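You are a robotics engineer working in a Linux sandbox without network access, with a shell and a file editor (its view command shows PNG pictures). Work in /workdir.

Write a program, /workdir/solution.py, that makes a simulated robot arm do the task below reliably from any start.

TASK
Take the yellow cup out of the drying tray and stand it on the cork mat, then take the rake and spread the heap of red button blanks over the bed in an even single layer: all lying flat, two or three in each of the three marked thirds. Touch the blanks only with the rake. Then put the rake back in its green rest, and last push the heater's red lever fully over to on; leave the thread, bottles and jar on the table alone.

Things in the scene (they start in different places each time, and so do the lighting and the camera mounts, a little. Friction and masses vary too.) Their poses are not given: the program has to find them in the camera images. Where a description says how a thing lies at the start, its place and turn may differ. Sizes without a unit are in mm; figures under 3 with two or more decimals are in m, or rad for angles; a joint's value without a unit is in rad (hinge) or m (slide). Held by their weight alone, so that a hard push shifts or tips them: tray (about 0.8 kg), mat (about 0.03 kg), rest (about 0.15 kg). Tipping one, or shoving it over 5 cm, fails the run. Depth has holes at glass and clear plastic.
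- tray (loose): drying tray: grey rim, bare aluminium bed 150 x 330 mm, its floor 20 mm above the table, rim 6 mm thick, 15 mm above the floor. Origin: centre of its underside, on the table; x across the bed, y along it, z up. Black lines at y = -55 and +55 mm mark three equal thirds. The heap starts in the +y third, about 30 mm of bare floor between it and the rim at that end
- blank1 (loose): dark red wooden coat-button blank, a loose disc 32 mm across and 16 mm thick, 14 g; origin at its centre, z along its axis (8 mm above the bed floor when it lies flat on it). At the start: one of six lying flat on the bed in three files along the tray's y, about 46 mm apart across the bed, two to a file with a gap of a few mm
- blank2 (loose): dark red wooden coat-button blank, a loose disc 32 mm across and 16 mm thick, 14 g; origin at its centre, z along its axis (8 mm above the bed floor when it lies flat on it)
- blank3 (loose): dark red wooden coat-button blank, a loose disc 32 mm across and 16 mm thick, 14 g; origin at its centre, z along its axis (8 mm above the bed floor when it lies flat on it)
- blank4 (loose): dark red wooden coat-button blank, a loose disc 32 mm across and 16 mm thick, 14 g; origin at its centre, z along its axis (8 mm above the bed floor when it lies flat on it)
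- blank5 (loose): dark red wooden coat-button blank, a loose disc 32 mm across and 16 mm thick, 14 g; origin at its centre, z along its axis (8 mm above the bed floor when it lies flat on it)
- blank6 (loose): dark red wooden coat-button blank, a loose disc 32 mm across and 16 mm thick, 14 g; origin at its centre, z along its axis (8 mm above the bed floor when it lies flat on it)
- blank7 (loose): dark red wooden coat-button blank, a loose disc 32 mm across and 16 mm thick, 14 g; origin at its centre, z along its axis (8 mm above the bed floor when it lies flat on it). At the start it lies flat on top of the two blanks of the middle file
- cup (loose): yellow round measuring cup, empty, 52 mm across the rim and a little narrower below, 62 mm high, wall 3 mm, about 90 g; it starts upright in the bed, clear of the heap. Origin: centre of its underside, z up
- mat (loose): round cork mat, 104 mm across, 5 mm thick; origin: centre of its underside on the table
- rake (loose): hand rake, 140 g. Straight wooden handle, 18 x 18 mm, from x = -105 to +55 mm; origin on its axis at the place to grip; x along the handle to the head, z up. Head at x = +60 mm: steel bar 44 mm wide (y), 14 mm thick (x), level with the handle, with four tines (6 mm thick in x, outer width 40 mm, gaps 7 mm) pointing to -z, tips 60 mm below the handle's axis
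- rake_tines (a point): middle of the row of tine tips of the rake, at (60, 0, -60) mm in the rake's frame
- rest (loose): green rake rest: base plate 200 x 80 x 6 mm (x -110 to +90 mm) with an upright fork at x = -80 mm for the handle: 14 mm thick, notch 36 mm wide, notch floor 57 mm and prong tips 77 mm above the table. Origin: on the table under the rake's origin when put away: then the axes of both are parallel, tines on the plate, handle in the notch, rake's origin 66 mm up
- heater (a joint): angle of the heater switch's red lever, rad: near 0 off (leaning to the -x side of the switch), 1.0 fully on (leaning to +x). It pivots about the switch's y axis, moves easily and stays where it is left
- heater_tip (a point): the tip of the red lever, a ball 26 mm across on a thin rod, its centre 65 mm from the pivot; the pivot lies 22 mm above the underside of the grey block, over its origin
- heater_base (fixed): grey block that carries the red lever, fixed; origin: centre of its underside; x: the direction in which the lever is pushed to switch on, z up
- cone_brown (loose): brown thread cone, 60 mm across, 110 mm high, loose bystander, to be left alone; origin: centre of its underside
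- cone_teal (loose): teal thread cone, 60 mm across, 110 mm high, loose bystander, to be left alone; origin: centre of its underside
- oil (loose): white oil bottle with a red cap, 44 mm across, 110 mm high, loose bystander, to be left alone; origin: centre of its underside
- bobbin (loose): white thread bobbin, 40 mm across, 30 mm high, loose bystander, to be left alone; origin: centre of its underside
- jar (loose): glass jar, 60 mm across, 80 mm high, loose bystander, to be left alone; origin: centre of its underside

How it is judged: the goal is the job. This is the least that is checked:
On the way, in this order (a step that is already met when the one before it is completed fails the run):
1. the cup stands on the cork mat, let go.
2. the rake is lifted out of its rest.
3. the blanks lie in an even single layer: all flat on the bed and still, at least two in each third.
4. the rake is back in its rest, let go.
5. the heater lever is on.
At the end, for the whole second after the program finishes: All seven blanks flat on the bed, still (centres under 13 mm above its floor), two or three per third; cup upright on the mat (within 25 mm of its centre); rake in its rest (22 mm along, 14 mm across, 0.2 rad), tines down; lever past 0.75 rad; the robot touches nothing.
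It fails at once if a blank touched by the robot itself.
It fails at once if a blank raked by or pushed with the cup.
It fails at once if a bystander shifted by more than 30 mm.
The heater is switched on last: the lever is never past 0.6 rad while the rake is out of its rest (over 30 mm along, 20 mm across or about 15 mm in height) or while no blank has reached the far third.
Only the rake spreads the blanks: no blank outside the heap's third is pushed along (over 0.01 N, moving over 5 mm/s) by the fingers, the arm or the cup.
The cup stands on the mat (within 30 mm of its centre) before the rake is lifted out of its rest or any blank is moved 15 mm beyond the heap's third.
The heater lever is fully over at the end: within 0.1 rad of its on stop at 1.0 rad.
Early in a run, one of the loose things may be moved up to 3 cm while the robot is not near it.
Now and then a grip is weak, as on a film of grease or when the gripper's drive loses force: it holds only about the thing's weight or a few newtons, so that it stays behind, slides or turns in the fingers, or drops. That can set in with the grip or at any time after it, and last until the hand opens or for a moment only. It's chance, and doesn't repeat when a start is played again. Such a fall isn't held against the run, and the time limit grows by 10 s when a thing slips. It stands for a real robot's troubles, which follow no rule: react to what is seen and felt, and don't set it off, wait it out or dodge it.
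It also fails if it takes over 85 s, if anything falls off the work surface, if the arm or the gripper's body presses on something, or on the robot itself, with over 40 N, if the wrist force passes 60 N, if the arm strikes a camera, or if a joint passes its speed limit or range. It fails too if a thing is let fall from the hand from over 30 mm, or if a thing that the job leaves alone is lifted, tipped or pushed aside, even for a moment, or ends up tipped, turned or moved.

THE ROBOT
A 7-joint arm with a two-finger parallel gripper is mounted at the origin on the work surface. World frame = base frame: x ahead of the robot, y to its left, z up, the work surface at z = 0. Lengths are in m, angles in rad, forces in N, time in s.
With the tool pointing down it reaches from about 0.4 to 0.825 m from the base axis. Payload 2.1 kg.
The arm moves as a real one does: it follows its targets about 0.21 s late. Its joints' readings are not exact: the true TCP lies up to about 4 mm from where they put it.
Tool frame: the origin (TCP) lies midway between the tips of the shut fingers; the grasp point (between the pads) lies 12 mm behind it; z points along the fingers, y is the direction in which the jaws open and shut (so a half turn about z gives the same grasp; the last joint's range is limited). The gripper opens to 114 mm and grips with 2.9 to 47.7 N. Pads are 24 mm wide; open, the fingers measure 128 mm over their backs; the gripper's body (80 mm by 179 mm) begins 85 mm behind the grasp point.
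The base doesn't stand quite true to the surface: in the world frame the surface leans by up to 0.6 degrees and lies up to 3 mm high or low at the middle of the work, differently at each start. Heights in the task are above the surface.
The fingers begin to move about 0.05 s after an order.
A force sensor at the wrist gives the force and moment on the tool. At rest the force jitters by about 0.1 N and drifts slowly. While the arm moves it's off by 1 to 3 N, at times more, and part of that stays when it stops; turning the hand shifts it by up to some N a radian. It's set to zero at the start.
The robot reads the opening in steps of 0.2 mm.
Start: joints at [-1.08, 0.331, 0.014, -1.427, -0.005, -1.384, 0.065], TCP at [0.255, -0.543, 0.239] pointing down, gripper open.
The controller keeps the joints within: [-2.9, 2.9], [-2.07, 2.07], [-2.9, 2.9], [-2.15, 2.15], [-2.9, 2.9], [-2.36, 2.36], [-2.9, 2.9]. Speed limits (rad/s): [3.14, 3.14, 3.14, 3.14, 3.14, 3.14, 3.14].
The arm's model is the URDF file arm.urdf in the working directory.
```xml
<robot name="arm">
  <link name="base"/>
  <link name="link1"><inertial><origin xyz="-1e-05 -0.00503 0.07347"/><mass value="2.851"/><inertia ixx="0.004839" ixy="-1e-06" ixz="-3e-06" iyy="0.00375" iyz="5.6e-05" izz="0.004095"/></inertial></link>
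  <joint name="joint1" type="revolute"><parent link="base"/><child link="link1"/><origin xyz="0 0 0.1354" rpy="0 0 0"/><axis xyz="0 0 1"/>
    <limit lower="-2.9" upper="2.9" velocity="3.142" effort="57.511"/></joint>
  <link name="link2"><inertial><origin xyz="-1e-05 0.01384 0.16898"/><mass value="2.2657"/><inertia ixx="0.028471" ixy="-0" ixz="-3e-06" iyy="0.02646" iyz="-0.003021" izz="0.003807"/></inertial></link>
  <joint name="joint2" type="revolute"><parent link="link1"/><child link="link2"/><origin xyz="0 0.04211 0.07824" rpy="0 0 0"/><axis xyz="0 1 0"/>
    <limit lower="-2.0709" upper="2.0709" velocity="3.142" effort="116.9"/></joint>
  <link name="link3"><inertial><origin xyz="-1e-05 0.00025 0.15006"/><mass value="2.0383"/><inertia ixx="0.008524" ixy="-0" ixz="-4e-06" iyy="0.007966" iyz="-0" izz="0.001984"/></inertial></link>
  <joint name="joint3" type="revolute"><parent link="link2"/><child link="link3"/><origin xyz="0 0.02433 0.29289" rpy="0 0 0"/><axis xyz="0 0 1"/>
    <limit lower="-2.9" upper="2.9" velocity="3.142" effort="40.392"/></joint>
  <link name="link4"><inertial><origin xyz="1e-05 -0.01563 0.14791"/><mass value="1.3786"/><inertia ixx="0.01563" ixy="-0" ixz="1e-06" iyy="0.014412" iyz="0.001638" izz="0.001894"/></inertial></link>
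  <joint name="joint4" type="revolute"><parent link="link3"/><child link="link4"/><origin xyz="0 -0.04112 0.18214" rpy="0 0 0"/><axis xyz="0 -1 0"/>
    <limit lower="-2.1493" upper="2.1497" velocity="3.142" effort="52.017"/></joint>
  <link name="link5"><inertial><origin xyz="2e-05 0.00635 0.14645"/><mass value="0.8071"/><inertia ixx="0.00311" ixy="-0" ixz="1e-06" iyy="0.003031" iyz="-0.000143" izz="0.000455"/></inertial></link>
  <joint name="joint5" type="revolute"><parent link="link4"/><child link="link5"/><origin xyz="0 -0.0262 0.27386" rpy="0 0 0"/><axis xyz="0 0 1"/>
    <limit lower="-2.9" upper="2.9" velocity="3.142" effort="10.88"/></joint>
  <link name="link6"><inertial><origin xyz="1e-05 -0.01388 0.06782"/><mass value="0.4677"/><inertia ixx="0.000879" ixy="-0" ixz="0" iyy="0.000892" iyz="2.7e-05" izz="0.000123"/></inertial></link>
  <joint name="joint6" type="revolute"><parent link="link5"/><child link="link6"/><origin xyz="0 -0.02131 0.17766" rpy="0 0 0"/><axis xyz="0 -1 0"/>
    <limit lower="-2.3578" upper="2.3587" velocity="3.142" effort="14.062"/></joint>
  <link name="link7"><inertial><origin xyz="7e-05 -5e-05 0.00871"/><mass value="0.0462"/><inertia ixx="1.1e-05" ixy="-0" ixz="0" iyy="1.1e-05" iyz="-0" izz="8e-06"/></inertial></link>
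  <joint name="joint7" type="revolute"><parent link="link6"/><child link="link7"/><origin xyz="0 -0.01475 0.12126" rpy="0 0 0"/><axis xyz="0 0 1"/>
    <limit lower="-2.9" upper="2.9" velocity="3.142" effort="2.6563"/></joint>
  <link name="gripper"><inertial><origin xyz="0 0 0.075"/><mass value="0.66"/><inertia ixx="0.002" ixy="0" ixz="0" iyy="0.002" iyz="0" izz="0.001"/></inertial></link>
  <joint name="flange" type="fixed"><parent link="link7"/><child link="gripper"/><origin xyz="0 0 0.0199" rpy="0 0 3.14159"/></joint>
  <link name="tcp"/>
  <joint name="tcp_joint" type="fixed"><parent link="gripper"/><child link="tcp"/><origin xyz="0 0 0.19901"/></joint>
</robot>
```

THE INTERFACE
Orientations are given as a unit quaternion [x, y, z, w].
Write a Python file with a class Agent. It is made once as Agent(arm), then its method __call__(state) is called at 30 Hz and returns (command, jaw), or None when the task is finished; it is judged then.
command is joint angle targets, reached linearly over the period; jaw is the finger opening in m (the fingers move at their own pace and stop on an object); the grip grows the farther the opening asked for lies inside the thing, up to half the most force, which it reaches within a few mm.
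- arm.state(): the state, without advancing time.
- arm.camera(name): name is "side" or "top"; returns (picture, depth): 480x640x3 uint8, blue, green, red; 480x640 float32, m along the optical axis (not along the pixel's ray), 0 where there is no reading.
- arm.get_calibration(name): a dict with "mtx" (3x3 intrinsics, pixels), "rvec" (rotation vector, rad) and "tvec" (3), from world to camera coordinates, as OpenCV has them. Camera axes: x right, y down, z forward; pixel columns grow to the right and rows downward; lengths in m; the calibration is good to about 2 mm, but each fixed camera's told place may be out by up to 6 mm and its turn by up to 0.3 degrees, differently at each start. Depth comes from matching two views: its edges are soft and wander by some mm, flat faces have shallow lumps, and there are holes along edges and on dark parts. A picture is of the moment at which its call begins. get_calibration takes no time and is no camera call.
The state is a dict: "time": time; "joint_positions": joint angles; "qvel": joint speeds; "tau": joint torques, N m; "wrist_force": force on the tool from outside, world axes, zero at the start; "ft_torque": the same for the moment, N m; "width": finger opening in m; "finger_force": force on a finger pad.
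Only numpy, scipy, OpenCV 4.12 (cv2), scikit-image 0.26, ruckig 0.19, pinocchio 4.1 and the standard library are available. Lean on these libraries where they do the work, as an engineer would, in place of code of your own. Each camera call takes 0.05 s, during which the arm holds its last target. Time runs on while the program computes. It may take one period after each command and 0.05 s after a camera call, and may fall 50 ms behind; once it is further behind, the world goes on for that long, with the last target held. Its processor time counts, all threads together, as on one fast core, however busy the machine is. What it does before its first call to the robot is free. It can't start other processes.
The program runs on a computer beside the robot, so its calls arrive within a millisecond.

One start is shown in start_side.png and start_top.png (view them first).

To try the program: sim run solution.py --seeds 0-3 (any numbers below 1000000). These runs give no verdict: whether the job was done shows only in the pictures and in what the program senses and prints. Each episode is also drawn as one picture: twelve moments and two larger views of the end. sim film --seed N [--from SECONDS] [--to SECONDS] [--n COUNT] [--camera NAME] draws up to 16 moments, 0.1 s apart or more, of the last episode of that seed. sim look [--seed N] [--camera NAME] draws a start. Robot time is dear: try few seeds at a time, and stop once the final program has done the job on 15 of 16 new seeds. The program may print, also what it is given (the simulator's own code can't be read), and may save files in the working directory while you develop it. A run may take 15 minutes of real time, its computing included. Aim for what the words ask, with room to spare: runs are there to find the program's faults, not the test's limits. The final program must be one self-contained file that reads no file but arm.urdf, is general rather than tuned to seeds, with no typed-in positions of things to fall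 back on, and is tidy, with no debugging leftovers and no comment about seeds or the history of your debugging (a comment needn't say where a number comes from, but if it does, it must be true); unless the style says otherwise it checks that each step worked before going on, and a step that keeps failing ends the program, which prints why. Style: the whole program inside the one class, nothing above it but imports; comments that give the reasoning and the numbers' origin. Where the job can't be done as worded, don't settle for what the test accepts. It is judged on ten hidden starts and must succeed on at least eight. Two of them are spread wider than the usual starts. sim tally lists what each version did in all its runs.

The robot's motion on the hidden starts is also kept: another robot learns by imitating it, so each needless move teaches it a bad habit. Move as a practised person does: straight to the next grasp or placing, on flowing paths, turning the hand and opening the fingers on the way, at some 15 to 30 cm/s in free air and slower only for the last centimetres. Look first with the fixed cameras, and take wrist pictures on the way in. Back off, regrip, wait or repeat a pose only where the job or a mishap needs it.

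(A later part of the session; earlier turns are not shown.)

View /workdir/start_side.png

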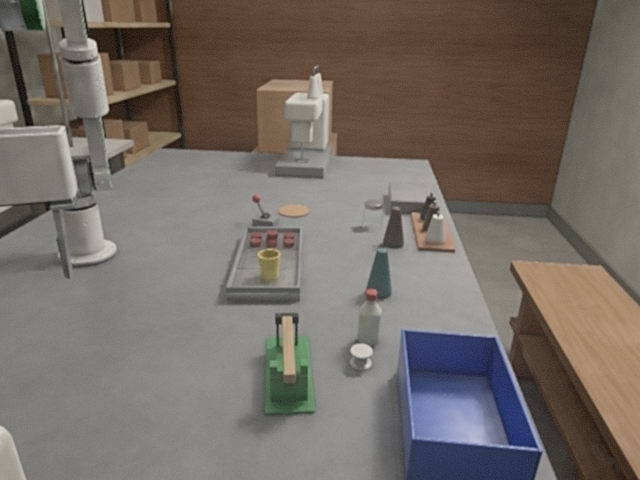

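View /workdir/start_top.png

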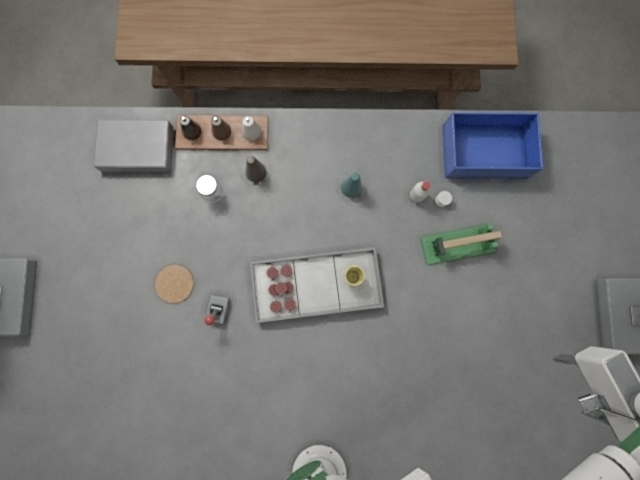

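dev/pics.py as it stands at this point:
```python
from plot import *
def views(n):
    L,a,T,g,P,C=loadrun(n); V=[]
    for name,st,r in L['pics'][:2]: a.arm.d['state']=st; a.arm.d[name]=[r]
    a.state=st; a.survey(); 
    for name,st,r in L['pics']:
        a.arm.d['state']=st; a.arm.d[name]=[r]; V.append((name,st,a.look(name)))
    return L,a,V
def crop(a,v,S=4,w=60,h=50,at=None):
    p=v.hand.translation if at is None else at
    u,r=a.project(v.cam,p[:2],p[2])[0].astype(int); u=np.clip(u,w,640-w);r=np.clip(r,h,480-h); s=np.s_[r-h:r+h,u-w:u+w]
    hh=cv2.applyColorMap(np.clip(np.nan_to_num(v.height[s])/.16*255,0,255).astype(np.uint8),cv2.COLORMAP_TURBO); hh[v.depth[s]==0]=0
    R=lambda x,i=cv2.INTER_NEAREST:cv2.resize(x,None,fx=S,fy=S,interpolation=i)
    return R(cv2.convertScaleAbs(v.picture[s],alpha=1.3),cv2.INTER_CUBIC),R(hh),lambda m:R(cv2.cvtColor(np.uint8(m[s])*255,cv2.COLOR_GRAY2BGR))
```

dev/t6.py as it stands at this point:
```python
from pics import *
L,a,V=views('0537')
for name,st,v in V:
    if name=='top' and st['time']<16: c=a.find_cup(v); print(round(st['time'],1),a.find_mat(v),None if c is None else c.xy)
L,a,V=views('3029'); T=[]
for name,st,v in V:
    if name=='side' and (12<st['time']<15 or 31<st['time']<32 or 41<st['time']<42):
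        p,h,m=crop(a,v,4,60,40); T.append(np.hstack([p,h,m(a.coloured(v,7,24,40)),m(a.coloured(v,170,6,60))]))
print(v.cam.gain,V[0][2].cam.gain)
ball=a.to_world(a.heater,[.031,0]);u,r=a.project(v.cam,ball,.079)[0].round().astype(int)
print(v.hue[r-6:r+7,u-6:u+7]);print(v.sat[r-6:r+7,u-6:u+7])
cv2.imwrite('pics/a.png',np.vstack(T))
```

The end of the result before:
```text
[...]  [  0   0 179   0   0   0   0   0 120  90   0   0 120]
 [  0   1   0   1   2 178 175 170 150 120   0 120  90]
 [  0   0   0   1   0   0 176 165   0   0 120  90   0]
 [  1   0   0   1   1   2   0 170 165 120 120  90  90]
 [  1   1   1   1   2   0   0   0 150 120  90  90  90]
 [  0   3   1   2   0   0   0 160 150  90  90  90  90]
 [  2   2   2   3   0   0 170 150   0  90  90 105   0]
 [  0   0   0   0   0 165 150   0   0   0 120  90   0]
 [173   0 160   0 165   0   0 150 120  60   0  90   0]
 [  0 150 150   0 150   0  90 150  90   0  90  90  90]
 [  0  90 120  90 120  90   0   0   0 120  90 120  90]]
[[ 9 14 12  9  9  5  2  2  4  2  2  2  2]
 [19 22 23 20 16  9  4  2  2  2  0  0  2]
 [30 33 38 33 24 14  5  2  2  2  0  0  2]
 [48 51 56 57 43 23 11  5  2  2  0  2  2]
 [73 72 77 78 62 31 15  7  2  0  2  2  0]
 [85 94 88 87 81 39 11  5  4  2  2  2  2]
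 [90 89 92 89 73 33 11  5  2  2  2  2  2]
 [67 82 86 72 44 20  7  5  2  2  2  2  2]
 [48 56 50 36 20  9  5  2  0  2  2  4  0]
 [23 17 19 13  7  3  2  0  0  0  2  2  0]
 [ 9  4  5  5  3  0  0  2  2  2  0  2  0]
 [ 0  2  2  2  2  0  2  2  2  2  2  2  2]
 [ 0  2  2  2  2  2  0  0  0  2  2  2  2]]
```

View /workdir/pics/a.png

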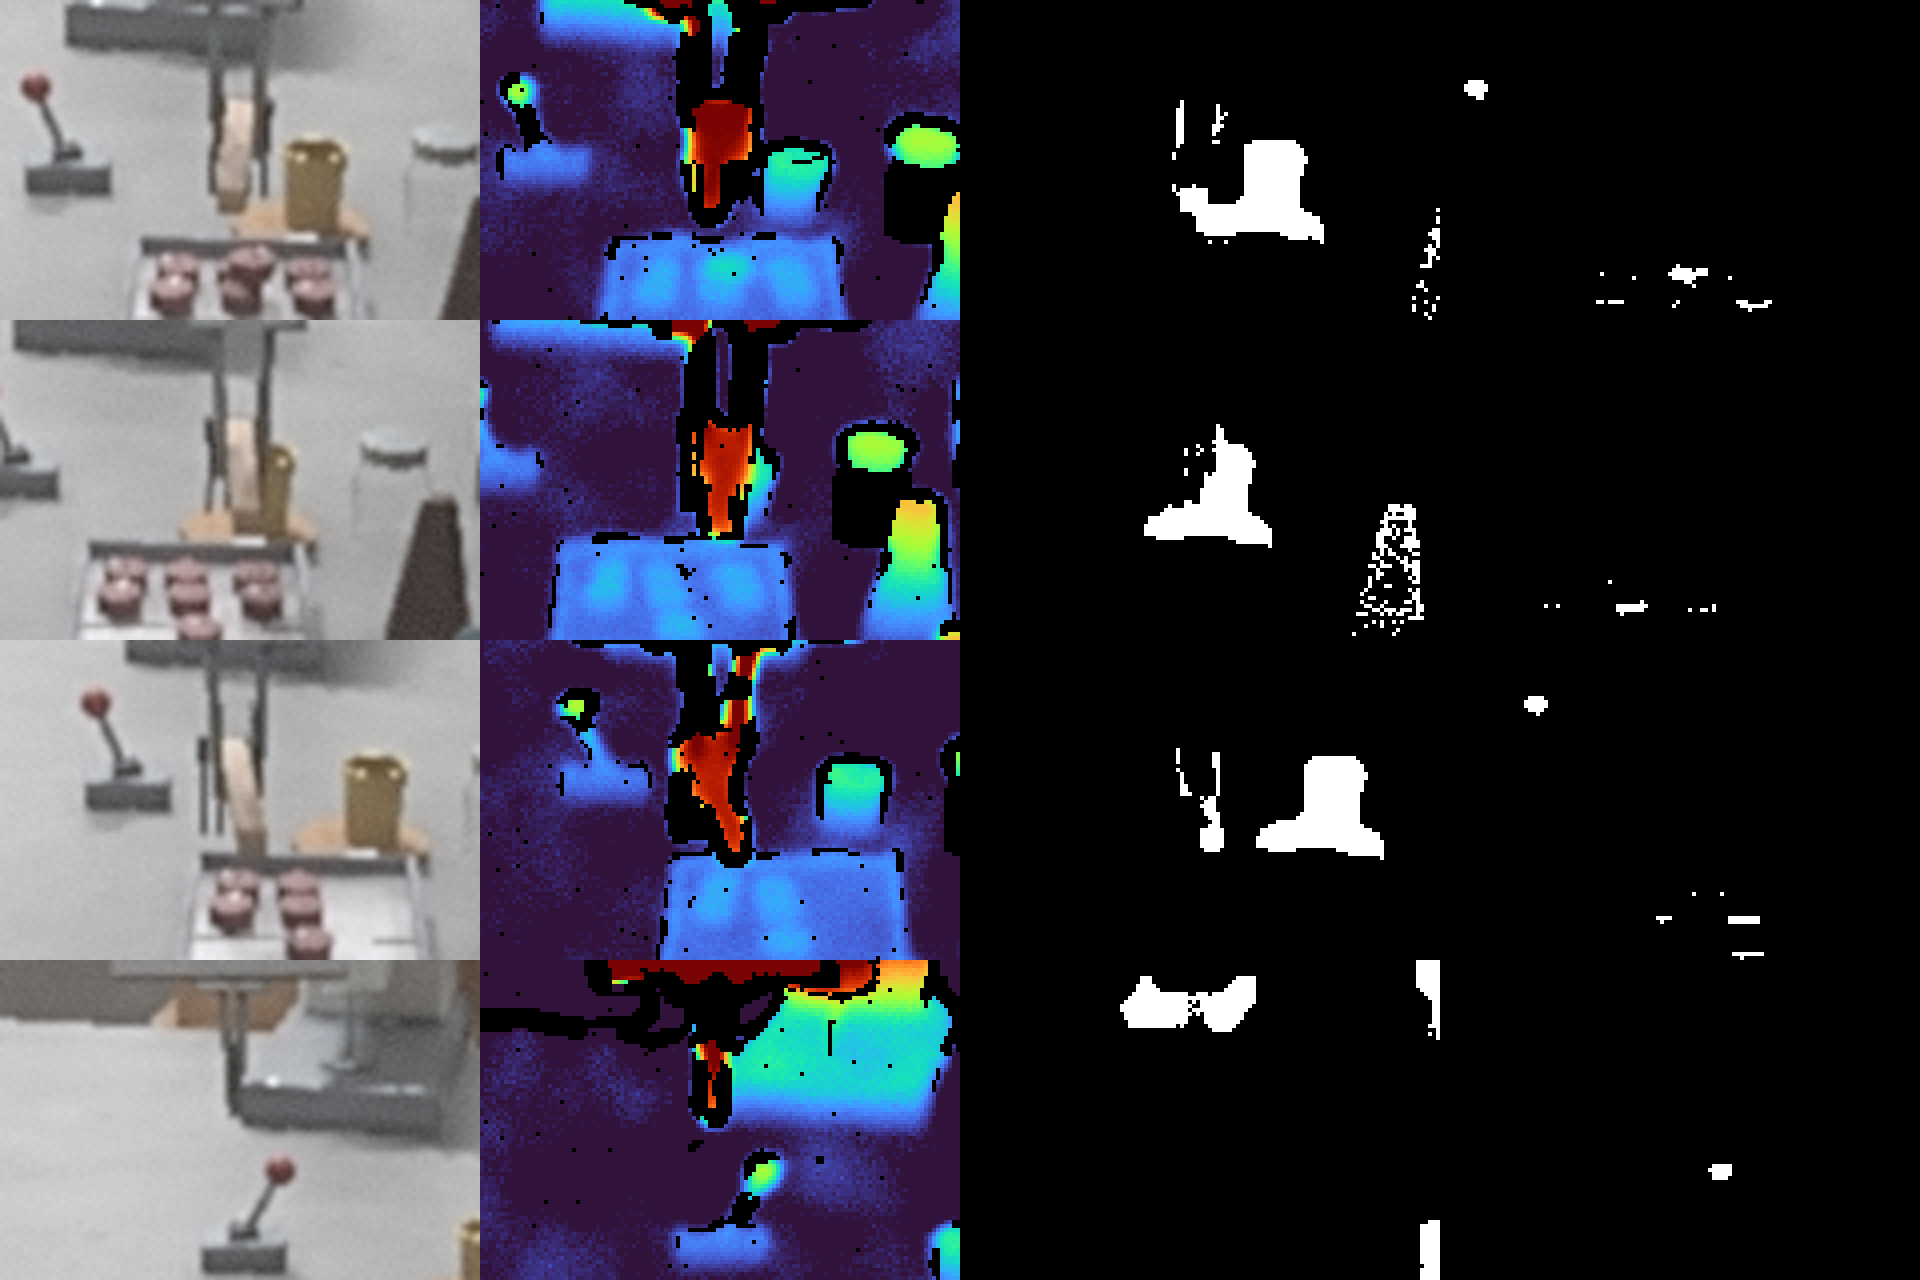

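```bash
cd /workdir; cat > dev/t7.py <<'E'
from pics import *
from types import SimpleNamespace as NS
D={}
for n in '2e0f e94e a9ea 0537 b185 78b6 e2be 3029 04b7 7914'.split():
    L,a,V=views(n); gx=.018 if n in('04b7','7914') else 0
    grip=a.placement([gx,0,-.014,np.pi,0],roll=np.pi)
    D[n]=(a,[(st['time'],v,v.hand*grip.inverse()) for name,st,v in V if name=='side' and abs(st['width']-.018)<.002])
def est(a,v,rake,sat,mode):
    m=a.coloured(v,5,26,sat)
    if mode&1: m=m&(cv2.erode(np.uint8(v.depth>0),np.ones((3,3)))>0)
    p=(a.cloud(v,m)-rake.translation)@rake.rotation
    p=p[(abs(p[:,1])<.025)&(np.linalg.norm(p,axis=1)<.14)][:,[0,2]]
    if len(p)<40: return np.full(4,np.nan)
    if mode&2:
        # ends taken across the line of sight
        c=rake.actInv(v.cam.centre)[[0,2]]; e=np.array([-c[1],c[0]]);e/=np.linalg.norm(e); e*=np.sign(e[1])
        l=cv2.fitLine(np.float32(p*1000),cv2.DIST_WELSCH,5,.01,.01).ravel(); w=l[:2]*np.sign(l[0]); nn=np.array([-w[1],w[0]]); p=p[abs(p@nn-l[2:]@nn/1000)<.015]
        u=(p@e)*np.linalg.norm(c)/np.linalg.norm(p-c,axis=1)
        return np.r_[np.percentile(u,[1,50,99]),len(p)/1000]
    l=cv2.fitLine(np.float32(p*1000),cv2.DIST_WELSCH if not mode&4 else cv2.DIST_HUBER,5 if not mode&4 else 8,.01,.01).ravel(); w=l[:2]*np.sign(l[0]); nn=np.array([-w[1],w[0]]); off=l[2:]@nn/1000
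    s=p[abs(p@nn-off)<.015]@w
    return np.array([np.percentile(s,5),off,-np.arctan2(w[1],w[0]),len(s)/1000])
for sat,mode in ((40,0),(20,0),(20,1),(20,4),(20,2)):
    print('==',sat,mode); A=[]
    for n,(a,X) in D.items():
        R=np.array([est(a,v,r,sat,mode) for t,v,r in X]); R=(R-R[0]*[1,1,1,0])[1:]*1000
        if n!='7914': A.append(R)
        if mode in(0,2) and sat==20 or n=='7914': print(n,R[:,0].round(),R[:,1].round(),R[:,2].round())
    A=np.vstack(A); print('mean',np.nanmean(A,0).round(1),'std',np.nanstd(A,0).round(1),'max',np.nanmax(abs(A),0).round(1),'min n',np.nanmin(A[:,3]),np.isnan(A[:,0]).sum())
E
python3 dev/t7.py
```

```text
== 40 0
7914 [-0.  7.  7.  6.  1.  2.  2. 10.  3.] [ -1.  -9. -10. -12.  -6.   0.  -0.  -5.   0.] [  10. -107.  -94. -102.  -85.    2.   -3.   14.   -1.]
mean [  3.2  -1.6   8.1 375.4] std [  3.9   2.6  40.3 283.9] max [  11.9   13.6  163.1 1366. ] min n 54.0 0
== 20 0
2e0f [-2.  7. -0.] [-2. -3. -2.] [  2. -14.  16.]
e94e [ 1. 10.  1.] [-1. -3. -1.] [  6. -48.   2.]
a9ea [-1. 10.  9.  7.  0.] [-2. -4. -4.  1. -1.] [59. 62. 59. -2. 39.]
0537 [ 0. 13. 13.  9.  1.] [ 1.  1. -1. -2. -0.] [ -6. -27. -16.  -2. -14.]
b185 [0. 4. 6. 5. 1.] [-0.  1.  1.  1. -0.] [ -3. -31. -22. -47.   7.]
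78b6 [ 2. 82. 23.  9.  1.] [ -0. -19. -15.  -5.   1.] [   2. 1258.  317.   72.  -28.]
e2be [-1.  6. 92.  8.  1.] [ -1.  -3. -25.  -3.  -0.] [  13.   29. 1221.   16.   27.]
3029 [ 1.  9. 12.  2. -1. -3.  5. -3.  6. -2.] [ 0. -1. -3. -0.  0. -1.  0. -1.  1. -2.] [-12.  21.  71.   1.  -5. -14.  48.   2. -21.  40.]
04b7 [-1.  4.  3.  3.  1.] [-1. -1. -0.  0. -1.] [ 21.   2. -13.  -7.  20.]
7914 [-0.  8.  8.  6.  1.  2.  2. 10.  3.] [ -1.  -9. -14. -17.  -6.   0.  -0.  -8.   0.] [  9. -99. -58. -64. -78.   6.  -2.  65.   2.]
mean [  7.6  -2.2  67.3 442.3] std [ 17.6   5.  255.5 286.8] max [  91.5   25.4 1257.6 1405. ] min n 91.0 0
== 20 1
7914 [ -0.   5. 107.   3.   1.   2.   2.  89.   2.] [ -1.  -8.   3. -11.  -6.   1.  -0. -22.   0.] [   7. -110. 1497. -116.  -81.   -4.   -2. 1071.    5.]
mean [ 14.1  -3.5 179.6 352.2] std [ 28.5   8.4 448.8 274.7] max [  96.1   30.3 1597.3 1282. ] min n 60.0 0
== 20 4
7914 [-0.  7.  8.  6.  1.  2.  2. 10.  3.] [ -1.  -8. -14. -18.  -6.  -0.  -1. -10.  -1.] [  14. -110.  -45.  -48.  -94.   23.    2.   89.   35.]
mean [  7.6  -2.5  65.9 443.4] std [ 17.6   5.1 256.1 287.8] max [  90.7   26.8 1256.3 1415. ] min n 87.0 0
== 20 2
2e0f [ 5. 29.  9.] [ 9. 15.  9.] [-4. -6. -3.]
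e94e [ 8. 40.  9.] [ 5. 27.  6.] [-2. -6. -3.]
a9ea [ 2. 31. 31. 29. 10.] [ 1. 21. 19. 21.  4.] [-0. -8. -6. -5. -4.]
0537 [ 1. 35. 34. 31. 10.] [ 5. 27. 22. 19.  9.] [ 0. -2. -3. -8. -2.]
b185 [ 0. 34. 33. 32. 12.] [-0. 22. 23. 24.  6.] [ -1.  -9. -14.  -6.  -4.]
78b6 [  5. -51.  40.  30.   8.] [7. 4. 5. 6. 6.] [  0. -24. -29.  -9.  -1.]
e2be [  0.  32. -25.  29.  13.] [-1. 22. 17. 20.  9.] [  2.  -3. -21.   3.   2.]
3029 [ 1. 33. 32.  3. -0.  0. 31.  1. 30. 10.] [ 5. 26. 23.  6. -3.  1. 26. -0. 25.  9.] [-2. -5. -8.  1. -2. -4. -7. -4. -3. -4.]
04b7 [ 0. 39. 37. 38. 11.] [ 1. 28. 27. 33.  8.] [-2. -5. -7. -2. -3.]
7914 [ 1. 20. 19. 15.  8.  2.  2. 34. 12.] [ 3. 16. 17. 13.  1.  3.  3. 19.  9.] [  0. -15. -16. -13. -10.   3.   1. -13.  -1.]
mean [ 16.8  13.1  -5.1 442.3] std [ 18.5   9.9   6.2 286.8] max [  50.7   32.5   29.3 1405. ] min n 91.0 0
```

```bash
cd /workdir; cat > dev/t8.py <<'E'
from pics import *
D={}
for n in (sys.argv[1:] or '2e0f e94e a9ea 0537 b185 78b6 e2be 3029 04b7 7914'.split()):
    L,a,V=views(n); gx=.018 if n in('04b7','7914') else 0
    grip=a.placement([gx,0,-.014,np.pi,0],roll=np.pi)
    D[n]=(a,[(st['time'],v,v.hand*grip.inverse()) for name,st,v in V if name=='side' and abs(st['width']-.018)<.002])
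corners=np.array([(x,y,z) for x in(-.105,.053) for y in(-.009,.009) for z in(-.009,.009)])
def score_map(a,v,rake,sat,neg):
    cam=v.cam; c=cam.to_pixel@(rake.translation-cam.centre); u,r=(c[:2]/c[2]).astype(int); k=int(.14*470/c[2])
    s=np.s_[max(r-k,0):r+k,max(u-k,0):u+k]
    wood=a.coloured(v,6,28,sat)[s]; d=v.depth[s]
    far=cv2.morphologyEx(np.uint8(wood&(d>c[2]+.1)),cv2.MORPH_OPEN,np.ones((3,3)))
    w=np.where(wood,1.,-neg).astype(np.float32); w[(cv2.dilate(far,np.ones((7,7)))>0)&wood&~((d>0)&(d<c[2]+.06))]=0
    return w,np.array([s[1].start,s[0].start])
def sil(a,v,rake,w,org,pitch,up,shift):
    P=(corners@pin.rpy.rpyToMatrix(0,pitch,0).T+[0,0,up])@rake.rotation.T+rake.translation
    p=(P-v.cam.centre)@v.cam.to_pixel.T; p=p[:,:2]/p[:,2:]-org+shift
    m=np.zeros(w.shape,np.uint8); cv2.fillConvexPoly(m,cv2.convexHull(np.int32(p*16)),255,cv2.LINE_AA,4)
    return (m*w).sum()/255
import pinocchio as pin
from itertools import product
for sat,neg in ((25,1),(25,.5),(32,.5),(20,1)):
  print('==',sat,neg); A=[]
  for n,(a,X) in D.items():
    t,v,r=X[0]; w,o=score_map(a,v,r,sat,neg)
    _,sh,p0=max((sil(a,v,r,w,o,p,0,np.array(s)),s,p) for s in product(range(-7,8),repeat=2) for p in (0,))
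    R=[]
    for t,v,r in X:
        w,o=score_map(a,v,r,sat,neg)
        b=max((sil(a,v,r,w,o,p,u,np.add(sh,[du,0])),p,u,du) for p in np.arange(-.2,.21,.02) for u in np.arange(-.016,.011,.002) for du in(-2,-1,0,1,2))
        R.append([b[1]*1000,b[2]*1000,b[3]])
    R=np.array(R); print(n,sh,R[:,0].round(),R[:,1].round(),R[:,2])
    if n!='7914':A.append((R-R[0])[1:])
  A=np.vstack(A);print(A.mean(0),A.std(0),abs(A).max(0))
E
python3 dev/t8.py
```

```text
== 25 1
2e0f (1, -3) [20. 40. 20. 40.] [-4. -4. -4. -2.] [-1. -1. -1.  0.]
e94e (1, 4) [20. 20. -0. 20.] [ 0.  0. 10.  0.] [0. 0. 1. 0.]
a9ea (-2, 0) [  -0.   20.   20.   -0. -100.   -0.] [ 0. -2.  0.  4. 10.  4.] [ 0. -1.  0.  1.  1.  1.]
0537 (-3, 0) [ 40.  40.  20.  20. -60.  20.] [-2. -2.  2.  4.  0.  0.] [0. 0. 1. 2. 0. 1.]
b185 (3, -4) [  20.   20.   -0.   -0. -100.   20.] [-2. -2. -6. -8. -2. -4.] [ 0.  0. -2. -2. -2.  0.]
78b6 (-1, -2) [ -0.  40.  -0.  -0. -80. -20.] [ 0.  0.  0. -4. -6.  0.] [ 0.  0.  0.  0. -2.  1.]
e2be (0, 1) [  60.   60.  -20.   -0. -120.   -0.] [-4. -4.  2.  0. 10. -2.] [-1. -1.  0.  0.  1. -1.]
3029 (-1, -1) [ 80.  60.  60.  40.  80. 100.  80.  20.  80.  60. 100.] [ -8.  -6.  -4.  -6.  -8. -12. -10.  -4.  -8.  -6. -10.] [-1. -2. -1.  0.  1. -2. -2. -1. -1.  0. -1.]
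04b7 (4, 2) [ -40.  -20.  -40.  -20. -120.  -20.] [ 2.  0.  4.  4. 10.  2.] [ 0. -1. -2. -2. -2.  1.]
7914 (3, 1) [  20.   20. -120. -100. -100. -120.   -0.   -0.  -40.  -40.] [ -2.  -4. -12. -12. -12.  -6.   2.   0.  -6.   2.] [-1. -2. -2. -1. -1.  1.  1.  0. -1.  2.]
[-20.4348   1.3478   0.    ] [43.8355  3.9575  1.1229] [180.  14.   2.]
== 25 0.5
2e0f (1, -3) [-0. -0. 20. -0.] [ 0.  0. -4.  0.] [ 0.  0. -1.  0.]
e94e (1, 4) [ -0. -20.  -0. -20.] [ 0.  2. 10.  4.] [0. 0. 1. 1.]
a9ea (-2, 0) [ -20.  -20.  -20.  -40. -100.   -0.] [ 2.  2.  2.  6. 10.  4.] [0. 0. 0. 1. 1. 1.]
0537 (-3, 0) [ 20.  40. -20.  20. -80.  20.] [-2. -2.  2.  4.  0.  0.] [0. 0. 1. 2. 0. 1.]
b185 (3, -4) [  -0.   20.  -40.   -0. -140.   -0.] [ 0. -2. -2. -8.  0. -2.] [ 0.  0. -1. -2. -2.  0.]
78b6 (-1, -2) [-20.  20.  -0. -20. -80. -20.] [ 0.  0.  0. -2. -6.  0.] [ 0.  0.  0.  0. -2.  1.]
e2be (0, 1) [  60.   60.  -40.  -20. -120.  -20.] [-4. -4.  2.  0. 10.  2.] [-1. -1.  0.  0.  1.  0.]
3029 (-1, -1) [ 20.  20.  60.  20. -20.  20.  40.  20.  20.  40.  60.] [-2. -2. -4. -4.  2. -4. -6. -4. -2. -6. -6.] [ 0. -1. -1.  0.  1. -1. -1. -1.  0.  0.  0.]
04b7 (4, 2) [ -60.  -40.  -40.  -20. -140.  -60.] [ 4.  2.  4.  4. 10.  4.] [ 0.  0. -2. -2. -2.  1.]
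7914 (3, 1) [  -0.   -0. -140. -120. -120. -120.   -0.   -0.  -60.  -40.] [  0.   0. -14. -12. -12.  -6.   2.   2.  -6.   2.] [ 0.  0. -2. -1. -1.  1.  1.  1. -1.  2.]
[-16.087    0.7826  -0.0435] [47.8439  4.0962  1.0623] [180.  14.   2.]
== 32 0.5
2e0f (1, -3) [-0. 40. 40. 20.] [ 0. -4. -4. -2.] [ 0. -1. -1. -1.]
e94e (1, 4) [20. -0. -0. -0.] [-2.  2. 10.  2.] [-1.  0.  1.  0.]
a9ea (-2, 0) [  -0.   -0.   -0.   -0. -100.   -0.] [ 0. -2.  2.  4. 10.  4.] [ 0. -1.  0.  1.  1.  1.]
0537 (-3, 0) [ 20.  40.  -0.  40. -60.  -0.] [-2. -2.  0.  2.  0.  2.] [0. 0. 0. 1. 0. 1.]
b185 (3, -4) [  20.   20.  -20.   -0. -100.   -0.] [-2. -2. -2. -8. -2. -2.] [ 0.  0. -1. -2. -2.  0.]
78b6 (-1, -2) [-20.  20.  -0.  20. -40. -20.] [ 0.  0. -2. -4. -6.  0.] [ 0.  0.  0.  0. -2.  0.]
e2be (0, 1) [  60.   60.  -20.   -0. -100.   20.] [-4. -4.  2.  0. 10.  0.] [-1. -1.  0.  0.  1.  0.]
3029 (0, -1) [ 60.  40.  80.  60. 180. 100.  60.  60.  60. 100. 100.] [ -6.  -4.  -6.  -8. -16. -12.  -8.  -8.  -6.  -8. -10.] [-1. -2. -2. -1. -1. -2. -2. -1. -2. -1. -2.]
04b7 (4, 2) [ -60.  -40.  -40.  -20. -160.  -40.] [ 4.  2.  4.  4. 10.  4.] [ 0.  0. -2. -2. -2.  1.]
7914 (1, 3) [  20.   -0. -140. -120. -120. -100.   -0.   -0.  -40.  -20.] [ 0.  0. -8. -8. -6. -4.  4.  4.  2.  2.] [0. 0. 0. 1. 1. 2. 2. 2. 1. 2.]
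[-7.8261  0.6087 -0.1739] [49.0746  4.5276  1.0694] [160.  14.   2.]
== 20 1
2e0f (1, -3) [20. 20. 20. -0.] [-4. -2. -4.  0.] [-1.  0. -1.  0.]
e94e (1, 4) [ -0.  -0. -20. -20.] [ 0.  0. 10.  4.] [0. 0. 1. 1.]
a9ea (-2, 0) [ -20.   -0.   -0.  -40. -100.   -0.] [ 2.  0.  2.  6. 10.  4.] [ 0. -1.  0.  1.  1.  1.]
0537 (-3, 0) [ 20.  40. -40.  -0. -80.  20.] [ 0. -2.  2.  6.  0.  0.] [0. 0. 1. 2. 0. 1.]
b185 (3, -4) [  20.   20.   -0.   -0. -100.   -0.] [-2.  0. -6. -8. -2. -2.] [ 0.  0. -2. -2. -2.  0.]
78b6 (-1, -2) [ -0.  40. -20.  -0. -60. -20.] [ 0.  2. -2. -4. -4.  0.] [ 0.  0. -1. -1. -2.  1.]
e2be (0, 1) [  60.   60.  -40.  -20. -140.  -20.] [-4. -4.  4.  0. 10.  2.] [-1. -1.  1.  0.  1.  0.]
3029 (-1, -1) [60. 40. 20. 20. 40. 60. 40. -0. 60. 20. 80.] [-6. -4.  0. -4. -4. -8. -6. -4. -6. -4. -8.] [-1. -2.  0.  0.  1. -2. -1. -1.  0.  0.  0.]
04b7 (4, 2) [ -40.  -20.  -40.  -20. -100.  -20.] [ 2.  0.  4.  4. 10.  0.] [ 0. -1. -2. -2. -1.  0.]
7914 (3, 1) [  20.   20. -120. -120. -120. -120.   -0.   -0.  -80.  -40.] [ -2.  -2. -12. -12. -12.  -6.   2.   0.  -4.   2.] [-1. -1. -1. -1. -1.  1.  1.  0. -1.  2.]
[-25.6522   1.6087   0.1304] [44.8501  3.9036  1.1723] [200.  14.   2.]
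```

```bash
cd /workdir; sed -n '1,/^import pinocchio/p' dev/t8.py > dev/t9.py; cat >> dev/t9.py <<'E'
rows=[]
for n,(a,X) in D.items():
    T=[]
    for t,v,r in X[2:5]:
        w,o=score_map(a,v,r,25,.5); h,k=w.shape
        im=cv2.resize(cv2.convertScaleAbs(v.picture[o[1]:o[1]+h,o[0]:o[0]+k],alpha=1.3),None,fx=5,fy=5,interpolation=cv2.INTER_CUBIC)
        P=corners@r.rotation.T+r.translation; p=(P-v.cam.centre)@v.cam.to_pixel.T; p=(p[:,:2]/p[:,2:]-o+.5)*5
        cv2.polylines(im,[cv2.convexHull(np.int32(p))],True,(0,255,0))
        m=cv2.resize(cv2.cvtColor(np.uint8((w+.5)*170),cv2.COLOR_GRAY2BGR),None,fx=5,fy=5,interpolation=0)
        c=im.shape[0]//2
        T+=[x[c-150:c+200,c-150:c+150] for x in (im,m)]
    rows.append(np.hstack(T))
cv2.imwrite('pics/a.png',np.vstack(rows))
E
python3 dev/t9.py a9ea b185 e2be 78b6
```

View /workdir/pics/a.png

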